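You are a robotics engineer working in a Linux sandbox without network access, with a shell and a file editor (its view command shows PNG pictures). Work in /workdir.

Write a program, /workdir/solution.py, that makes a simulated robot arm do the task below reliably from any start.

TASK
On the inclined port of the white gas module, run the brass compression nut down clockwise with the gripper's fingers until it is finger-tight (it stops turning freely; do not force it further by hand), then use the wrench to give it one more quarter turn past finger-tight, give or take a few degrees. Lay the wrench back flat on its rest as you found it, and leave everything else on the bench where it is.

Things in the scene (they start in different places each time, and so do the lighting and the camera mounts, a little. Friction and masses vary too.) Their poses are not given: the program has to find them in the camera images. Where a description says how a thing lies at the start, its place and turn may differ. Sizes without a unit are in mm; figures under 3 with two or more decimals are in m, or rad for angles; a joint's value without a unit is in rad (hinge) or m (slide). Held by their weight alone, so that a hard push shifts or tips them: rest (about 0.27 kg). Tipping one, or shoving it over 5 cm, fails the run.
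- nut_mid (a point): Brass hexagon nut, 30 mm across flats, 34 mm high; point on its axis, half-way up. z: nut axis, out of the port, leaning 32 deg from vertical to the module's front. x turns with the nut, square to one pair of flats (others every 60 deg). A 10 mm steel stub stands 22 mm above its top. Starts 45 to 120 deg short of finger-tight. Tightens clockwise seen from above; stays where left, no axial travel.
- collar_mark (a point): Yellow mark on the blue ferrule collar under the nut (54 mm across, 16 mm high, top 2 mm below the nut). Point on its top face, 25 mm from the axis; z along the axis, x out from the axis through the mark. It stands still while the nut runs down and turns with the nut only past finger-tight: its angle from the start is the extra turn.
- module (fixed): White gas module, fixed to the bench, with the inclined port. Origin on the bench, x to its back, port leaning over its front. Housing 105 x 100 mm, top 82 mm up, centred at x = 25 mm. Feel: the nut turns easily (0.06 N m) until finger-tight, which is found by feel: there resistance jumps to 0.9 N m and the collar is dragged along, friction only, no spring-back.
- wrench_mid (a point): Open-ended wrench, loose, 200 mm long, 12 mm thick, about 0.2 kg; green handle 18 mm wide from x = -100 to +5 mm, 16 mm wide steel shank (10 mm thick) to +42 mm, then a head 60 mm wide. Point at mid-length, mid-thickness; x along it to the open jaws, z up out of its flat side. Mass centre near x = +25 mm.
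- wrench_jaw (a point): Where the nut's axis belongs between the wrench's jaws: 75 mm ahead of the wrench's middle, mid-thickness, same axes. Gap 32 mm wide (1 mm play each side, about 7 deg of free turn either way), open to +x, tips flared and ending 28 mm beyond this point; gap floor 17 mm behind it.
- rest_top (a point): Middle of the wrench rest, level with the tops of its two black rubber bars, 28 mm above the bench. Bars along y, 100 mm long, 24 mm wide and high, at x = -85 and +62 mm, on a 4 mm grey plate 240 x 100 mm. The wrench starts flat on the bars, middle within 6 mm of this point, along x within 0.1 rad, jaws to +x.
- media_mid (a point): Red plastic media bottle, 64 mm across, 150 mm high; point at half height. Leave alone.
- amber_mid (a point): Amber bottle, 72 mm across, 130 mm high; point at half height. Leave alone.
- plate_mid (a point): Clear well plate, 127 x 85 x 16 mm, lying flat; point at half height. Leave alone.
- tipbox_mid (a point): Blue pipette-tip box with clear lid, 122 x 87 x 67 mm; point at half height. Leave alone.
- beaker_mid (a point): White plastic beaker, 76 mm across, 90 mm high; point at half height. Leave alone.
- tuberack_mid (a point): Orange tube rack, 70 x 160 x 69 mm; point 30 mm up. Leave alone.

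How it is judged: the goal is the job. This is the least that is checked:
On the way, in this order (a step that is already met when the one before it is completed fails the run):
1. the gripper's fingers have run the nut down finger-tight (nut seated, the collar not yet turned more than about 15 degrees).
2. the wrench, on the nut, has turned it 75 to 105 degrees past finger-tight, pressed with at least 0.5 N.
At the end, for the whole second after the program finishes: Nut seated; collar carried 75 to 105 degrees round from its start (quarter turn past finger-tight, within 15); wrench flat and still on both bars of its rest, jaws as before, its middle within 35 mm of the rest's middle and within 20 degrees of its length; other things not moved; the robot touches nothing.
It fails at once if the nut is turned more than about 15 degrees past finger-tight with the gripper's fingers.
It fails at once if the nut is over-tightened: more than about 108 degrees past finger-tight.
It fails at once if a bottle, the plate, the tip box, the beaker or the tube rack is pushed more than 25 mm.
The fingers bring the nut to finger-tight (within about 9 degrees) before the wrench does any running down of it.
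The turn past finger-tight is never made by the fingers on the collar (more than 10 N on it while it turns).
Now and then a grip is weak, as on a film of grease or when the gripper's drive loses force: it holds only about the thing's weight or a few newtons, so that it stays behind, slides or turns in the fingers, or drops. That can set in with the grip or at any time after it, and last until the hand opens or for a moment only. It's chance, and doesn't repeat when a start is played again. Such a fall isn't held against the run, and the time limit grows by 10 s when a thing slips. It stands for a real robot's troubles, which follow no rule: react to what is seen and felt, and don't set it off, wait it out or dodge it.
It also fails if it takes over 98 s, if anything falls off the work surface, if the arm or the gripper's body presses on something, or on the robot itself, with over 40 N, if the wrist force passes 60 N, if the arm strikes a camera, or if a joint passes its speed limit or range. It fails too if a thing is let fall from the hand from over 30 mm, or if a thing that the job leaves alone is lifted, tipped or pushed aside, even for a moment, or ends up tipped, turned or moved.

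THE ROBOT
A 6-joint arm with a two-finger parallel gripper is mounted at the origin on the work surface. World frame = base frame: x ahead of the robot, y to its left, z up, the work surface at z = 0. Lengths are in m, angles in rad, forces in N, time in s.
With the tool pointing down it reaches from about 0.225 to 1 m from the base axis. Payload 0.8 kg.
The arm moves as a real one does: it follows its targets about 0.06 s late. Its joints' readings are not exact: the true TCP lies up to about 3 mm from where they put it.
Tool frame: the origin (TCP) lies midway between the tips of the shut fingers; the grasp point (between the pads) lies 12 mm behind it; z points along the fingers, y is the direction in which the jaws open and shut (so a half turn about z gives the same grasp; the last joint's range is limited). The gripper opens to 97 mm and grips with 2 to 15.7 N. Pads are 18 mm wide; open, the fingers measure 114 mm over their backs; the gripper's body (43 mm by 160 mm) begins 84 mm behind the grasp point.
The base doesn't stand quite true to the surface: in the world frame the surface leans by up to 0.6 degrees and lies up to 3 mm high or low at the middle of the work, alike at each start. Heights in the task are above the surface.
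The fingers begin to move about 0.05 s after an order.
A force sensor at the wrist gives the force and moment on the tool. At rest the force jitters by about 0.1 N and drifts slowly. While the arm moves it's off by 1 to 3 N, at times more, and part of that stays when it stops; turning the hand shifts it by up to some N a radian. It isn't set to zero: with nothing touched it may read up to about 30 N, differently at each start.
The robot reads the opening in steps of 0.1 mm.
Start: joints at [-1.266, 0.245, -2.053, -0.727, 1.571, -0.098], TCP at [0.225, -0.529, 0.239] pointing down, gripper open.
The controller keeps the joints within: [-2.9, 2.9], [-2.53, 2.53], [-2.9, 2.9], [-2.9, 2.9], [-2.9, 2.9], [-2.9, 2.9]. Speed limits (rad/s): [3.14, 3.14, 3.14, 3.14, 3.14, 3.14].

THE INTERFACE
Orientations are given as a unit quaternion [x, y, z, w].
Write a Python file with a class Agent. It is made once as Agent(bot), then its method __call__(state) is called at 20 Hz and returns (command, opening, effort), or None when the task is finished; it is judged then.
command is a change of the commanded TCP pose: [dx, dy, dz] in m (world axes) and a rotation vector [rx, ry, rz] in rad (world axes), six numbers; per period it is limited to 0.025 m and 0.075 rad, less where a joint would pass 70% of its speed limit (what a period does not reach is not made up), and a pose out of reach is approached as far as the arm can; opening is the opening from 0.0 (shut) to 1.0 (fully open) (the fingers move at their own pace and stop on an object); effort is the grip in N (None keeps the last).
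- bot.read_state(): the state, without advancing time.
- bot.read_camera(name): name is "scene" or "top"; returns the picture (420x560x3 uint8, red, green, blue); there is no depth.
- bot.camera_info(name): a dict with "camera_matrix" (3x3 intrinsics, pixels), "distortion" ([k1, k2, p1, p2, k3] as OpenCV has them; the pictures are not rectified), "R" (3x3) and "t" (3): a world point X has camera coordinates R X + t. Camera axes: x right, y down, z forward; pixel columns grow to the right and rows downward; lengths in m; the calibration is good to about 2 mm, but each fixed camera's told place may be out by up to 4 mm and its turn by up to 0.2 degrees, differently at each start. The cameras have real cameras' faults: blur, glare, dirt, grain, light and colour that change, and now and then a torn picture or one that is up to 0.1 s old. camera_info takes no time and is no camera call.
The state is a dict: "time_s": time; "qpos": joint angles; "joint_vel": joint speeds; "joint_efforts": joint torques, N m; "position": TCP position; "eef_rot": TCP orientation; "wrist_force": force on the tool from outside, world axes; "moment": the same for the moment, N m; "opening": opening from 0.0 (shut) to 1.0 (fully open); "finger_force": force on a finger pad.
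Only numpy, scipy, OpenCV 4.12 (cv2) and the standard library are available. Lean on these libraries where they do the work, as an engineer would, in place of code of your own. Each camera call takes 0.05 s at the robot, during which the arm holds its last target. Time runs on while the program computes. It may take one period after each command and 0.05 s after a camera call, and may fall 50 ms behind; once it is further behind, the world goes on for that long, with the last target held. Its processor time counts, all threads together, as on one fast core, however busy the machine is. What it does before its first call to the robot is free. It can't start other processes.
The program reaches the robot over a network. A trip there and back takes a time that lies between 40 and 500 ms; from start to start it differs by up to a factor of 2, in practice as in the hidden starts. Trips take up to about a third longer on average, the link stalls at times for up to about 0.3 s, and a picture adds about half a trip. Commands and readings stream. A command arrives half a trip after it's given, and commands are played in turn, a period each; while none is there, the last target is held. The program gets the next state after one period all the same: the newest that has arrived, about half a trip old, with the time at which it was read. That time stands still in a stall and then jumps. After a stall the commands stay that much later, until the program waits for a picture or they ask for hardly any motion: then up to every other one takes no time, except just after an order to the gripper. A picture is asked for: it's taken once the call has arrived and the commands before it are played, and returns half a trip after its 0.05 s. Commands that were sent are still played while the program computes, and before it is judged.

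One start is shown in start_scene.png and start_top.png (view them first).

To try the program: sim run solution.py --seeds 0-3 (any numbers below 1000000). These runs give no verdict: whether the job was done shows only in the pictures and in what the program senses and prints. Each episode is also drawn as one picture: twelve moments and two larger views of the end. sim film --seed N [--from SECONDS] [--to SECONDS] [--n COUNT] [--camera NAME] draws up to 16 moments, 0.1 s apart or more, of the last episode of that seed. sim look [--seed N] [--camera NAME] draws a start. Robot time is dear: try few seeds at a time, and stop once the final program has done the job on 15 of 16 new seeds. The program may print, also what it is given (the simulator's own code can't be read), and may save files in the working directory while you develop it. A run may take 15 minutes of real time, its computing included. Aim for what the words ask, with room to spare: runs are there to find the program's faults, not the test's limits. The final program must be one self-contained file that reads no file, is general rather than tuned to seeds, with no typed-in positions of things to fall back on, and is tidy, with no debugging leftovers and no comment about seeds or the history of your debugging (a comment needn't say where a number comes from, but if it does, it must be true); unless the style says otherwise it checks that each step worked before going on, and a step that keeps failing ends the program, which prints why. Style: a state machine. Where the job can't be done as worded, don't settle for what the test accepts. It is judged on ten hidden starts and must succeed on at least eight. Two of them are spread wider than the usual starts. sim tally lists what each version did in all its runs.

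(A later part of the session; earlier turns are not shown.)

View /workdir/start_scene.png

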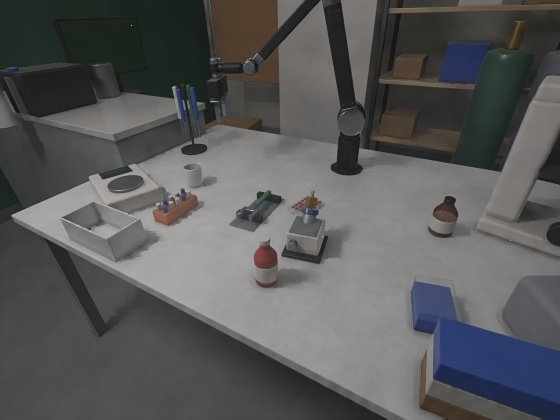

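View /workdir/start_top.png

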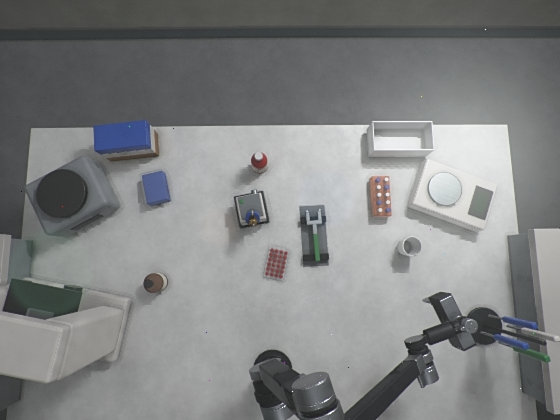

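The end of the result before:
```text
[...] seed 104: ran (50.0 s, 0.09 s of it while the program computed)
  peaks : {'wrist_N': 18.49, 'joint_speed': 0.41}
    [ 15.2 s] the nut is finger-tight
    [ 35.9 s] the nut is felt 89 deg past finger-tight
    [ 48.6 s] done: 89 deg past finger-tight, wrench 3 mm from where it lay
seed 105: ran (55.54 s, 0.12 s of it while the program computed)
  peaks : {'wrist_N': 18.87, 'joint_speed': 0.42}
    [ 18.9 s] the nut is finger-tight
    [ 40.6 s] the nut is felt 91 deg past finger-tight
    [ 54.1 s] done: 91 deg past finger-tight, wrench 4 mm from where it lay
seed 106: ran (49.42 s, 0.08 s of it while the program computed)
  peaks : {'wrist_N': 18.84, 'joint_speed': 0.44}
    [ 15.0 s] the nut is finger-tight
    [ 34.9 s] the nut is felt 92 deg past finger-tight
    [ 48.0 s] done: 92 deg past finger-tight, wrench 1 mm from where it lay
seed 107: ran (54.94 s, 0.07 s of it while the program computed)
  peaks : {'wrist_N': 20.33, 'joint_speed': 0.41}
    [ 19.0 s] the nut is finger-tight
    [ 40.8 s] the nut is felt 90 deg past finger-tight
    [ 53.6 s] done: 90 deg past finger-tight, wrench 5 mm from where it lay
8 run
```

```bash
cd /workdir; sim run solution.py --seeds 108-115 | grep -v -e printed: | sed 's/(forces smoothed.*limit)//'; sim tally | tail -4
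```

```text
seed 108: ran (50.63 s, 0.08 s of it while the program computed)
  peaks : {'wrist_N': 22.31, 'joint_speed': 0.42}
    [ 17.5 s] the nut is finger-tight
    [ 37.0 s] the nut is felt 89 deg past finger-tight
    [ 49.2 s] done: 89 deg past finger-tight, wrench 4 mm from where it lay
seed 109: ran (53.79 s, 0.09 s of it while the program computed)
  peaks : {'wrist_N': 18.66, 'joint_speed': 0.55}
    [ 17.9 s] the nut is finger-tight
    [ 39.5 s] the nut is felt 92 deg past finger-tight
    [ 52.4 s] done: 92 deg past finger-tight, wrench 3 mm from where it lay
seed 110: ran (51.34 s, 0.08 s of it while the program computed)
  peaks : {'wrist_N': 20.93, 'joint_speed': 0.41}
    [ 15.6 s] the nut is finger-tight
    [ 36.4 s] the nut is felt 91 deg past finger-tight
    [ 49.9 s] done: 91 deg past finger-tight, wrench 4 mm from where it lay
seed 111: ran (48.37 s, 0.06 s of it while the program computed)
  peaks : {'wrist_N': 20.01, 'joint_speed': 0.43}
    [ 14.9 s] the nut is finger-tight
    [ 34.4 s] the nut is felt 89 deg past finger-tight
    [ 47.0 s] done: 89 deg past finger-tight, wrench 4 mm from where it lay
seed 112: ran (52.03 s, 0.08 s of it while the program computed)
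  peaks : {'wrist_N': 20.97, 'joint_speed': 0.43}
    [ 16.0 s] the nut is finger-tight
    [ 38.8 s] the nut is felt 90 deg past finger-tight
    [ 50.6 s] done: 90 deg past finger-tight, wrench 3 mm from where it lay
seed 113: ran (49.96 s, 0.09 s of it while the program computed)
  peaks : {'wrist_N': 20.23, 'joint_speed': 0.53}
    [ 16.5 s] the nut is finger-tight
    [ 35.8 s] the nut is felt 90 deg past finger-tight
    [ 48.6 s] done: 90 deg past finger-tight, wrench 1 mm from where it lay
seed 114: ran (47.91 s, 0.07 s of it while the program computed)
  peaks : {'wrist_N': 17.77, 'joint_speed': 0.43}
    [ 13.9 s] the nut is finger-tight
    [ 33.8 s] the nut is felt 90 deg past finger-tight
    [ 46.5 s] done: 90 deg past finger-tight, wrench 2 mm from where it lay
seed 115: ran (52.86 s, 0.07 s of it while the program computed)
  peaks : {'wrist_N': 18.87, 'joint_speed': 0.42}
    [ 18.2 s] the nut is finger-tight
    [ 38.3 s] the nut is felt 90 deg past finger-tight
    [ 51.5 s] done: 90 deg past finger-tight, wrench 3 mm from where it lay
seed 108 drawn, picture: /workdir/pics/film_52_108.png
seed 109 drawn, picture: /workdir/pics/film_52_109.png
seed 110 drawn, picture: /workdir/pics/film_52_110.png
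seed 111 drawn, picture: /workdir/pics/film_52_111.png
seed 112 drawn, picture: /workdir/pics/film_52_112.png
seed 113 drawn, picture: /workdir/pics/film_52_113.png
seed 114 drawn, picture: /workdir/pics/film_52_114.png
seed 115 drawn, picture: /workdir/pics/film_52_115.png
8 run
version 10, dbg.py: 1 runs, on seeds 10; peak wrist force 18 N, highest fall 3 mm, largest shift of a thing to be left alone 0 mm
version 11, dbg.py: 1 runs, on seeds 10; peak wrist force 18 N, highest fall 0 mm, largest shift of a thing to be left alone 0 mm
version 12, dbg.py: 5 runs, on seeds 20-24; peak wrist force 23 N, highest fall 0 mm, largest shift of a thing to be left alone 0 mm
version 13, solution.py as it stands: 16 runs, on seeds 100-115; peak wrist force 25 N, highest fall 0 mm, largest shift of a thing to be left alone 0 mm
```

View /workdir/pics/film_52_112.png

```bash
cd /workdir; mkdir -p dev; for f in *.py *.sh log.txt; do [ $f = solution.py ] || mv $f dev/; done; mv data dev/; rm -rf __pycache__; grep -n -i -E 'seed|pickle|debug|^import|^from' solution.py; ls
```

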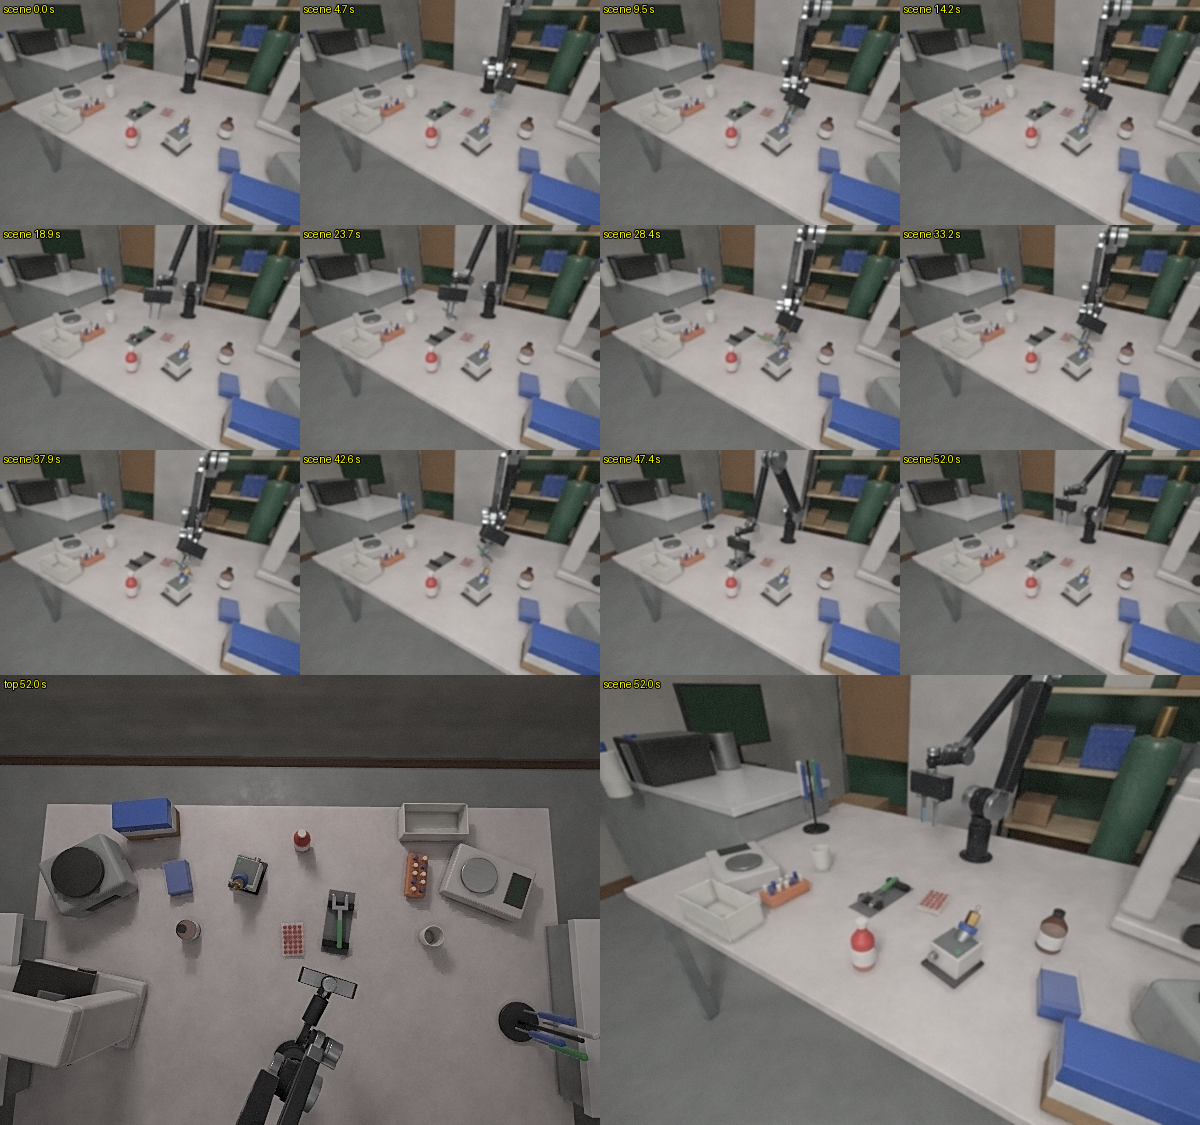

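```text
10:import cv2
11:import numpy as np
12:from scipy.optimize import least_squares
13:from scipy.spatial.transform import Rotation
dev
pics
solution.py
start_scene.png
start_top.png
```

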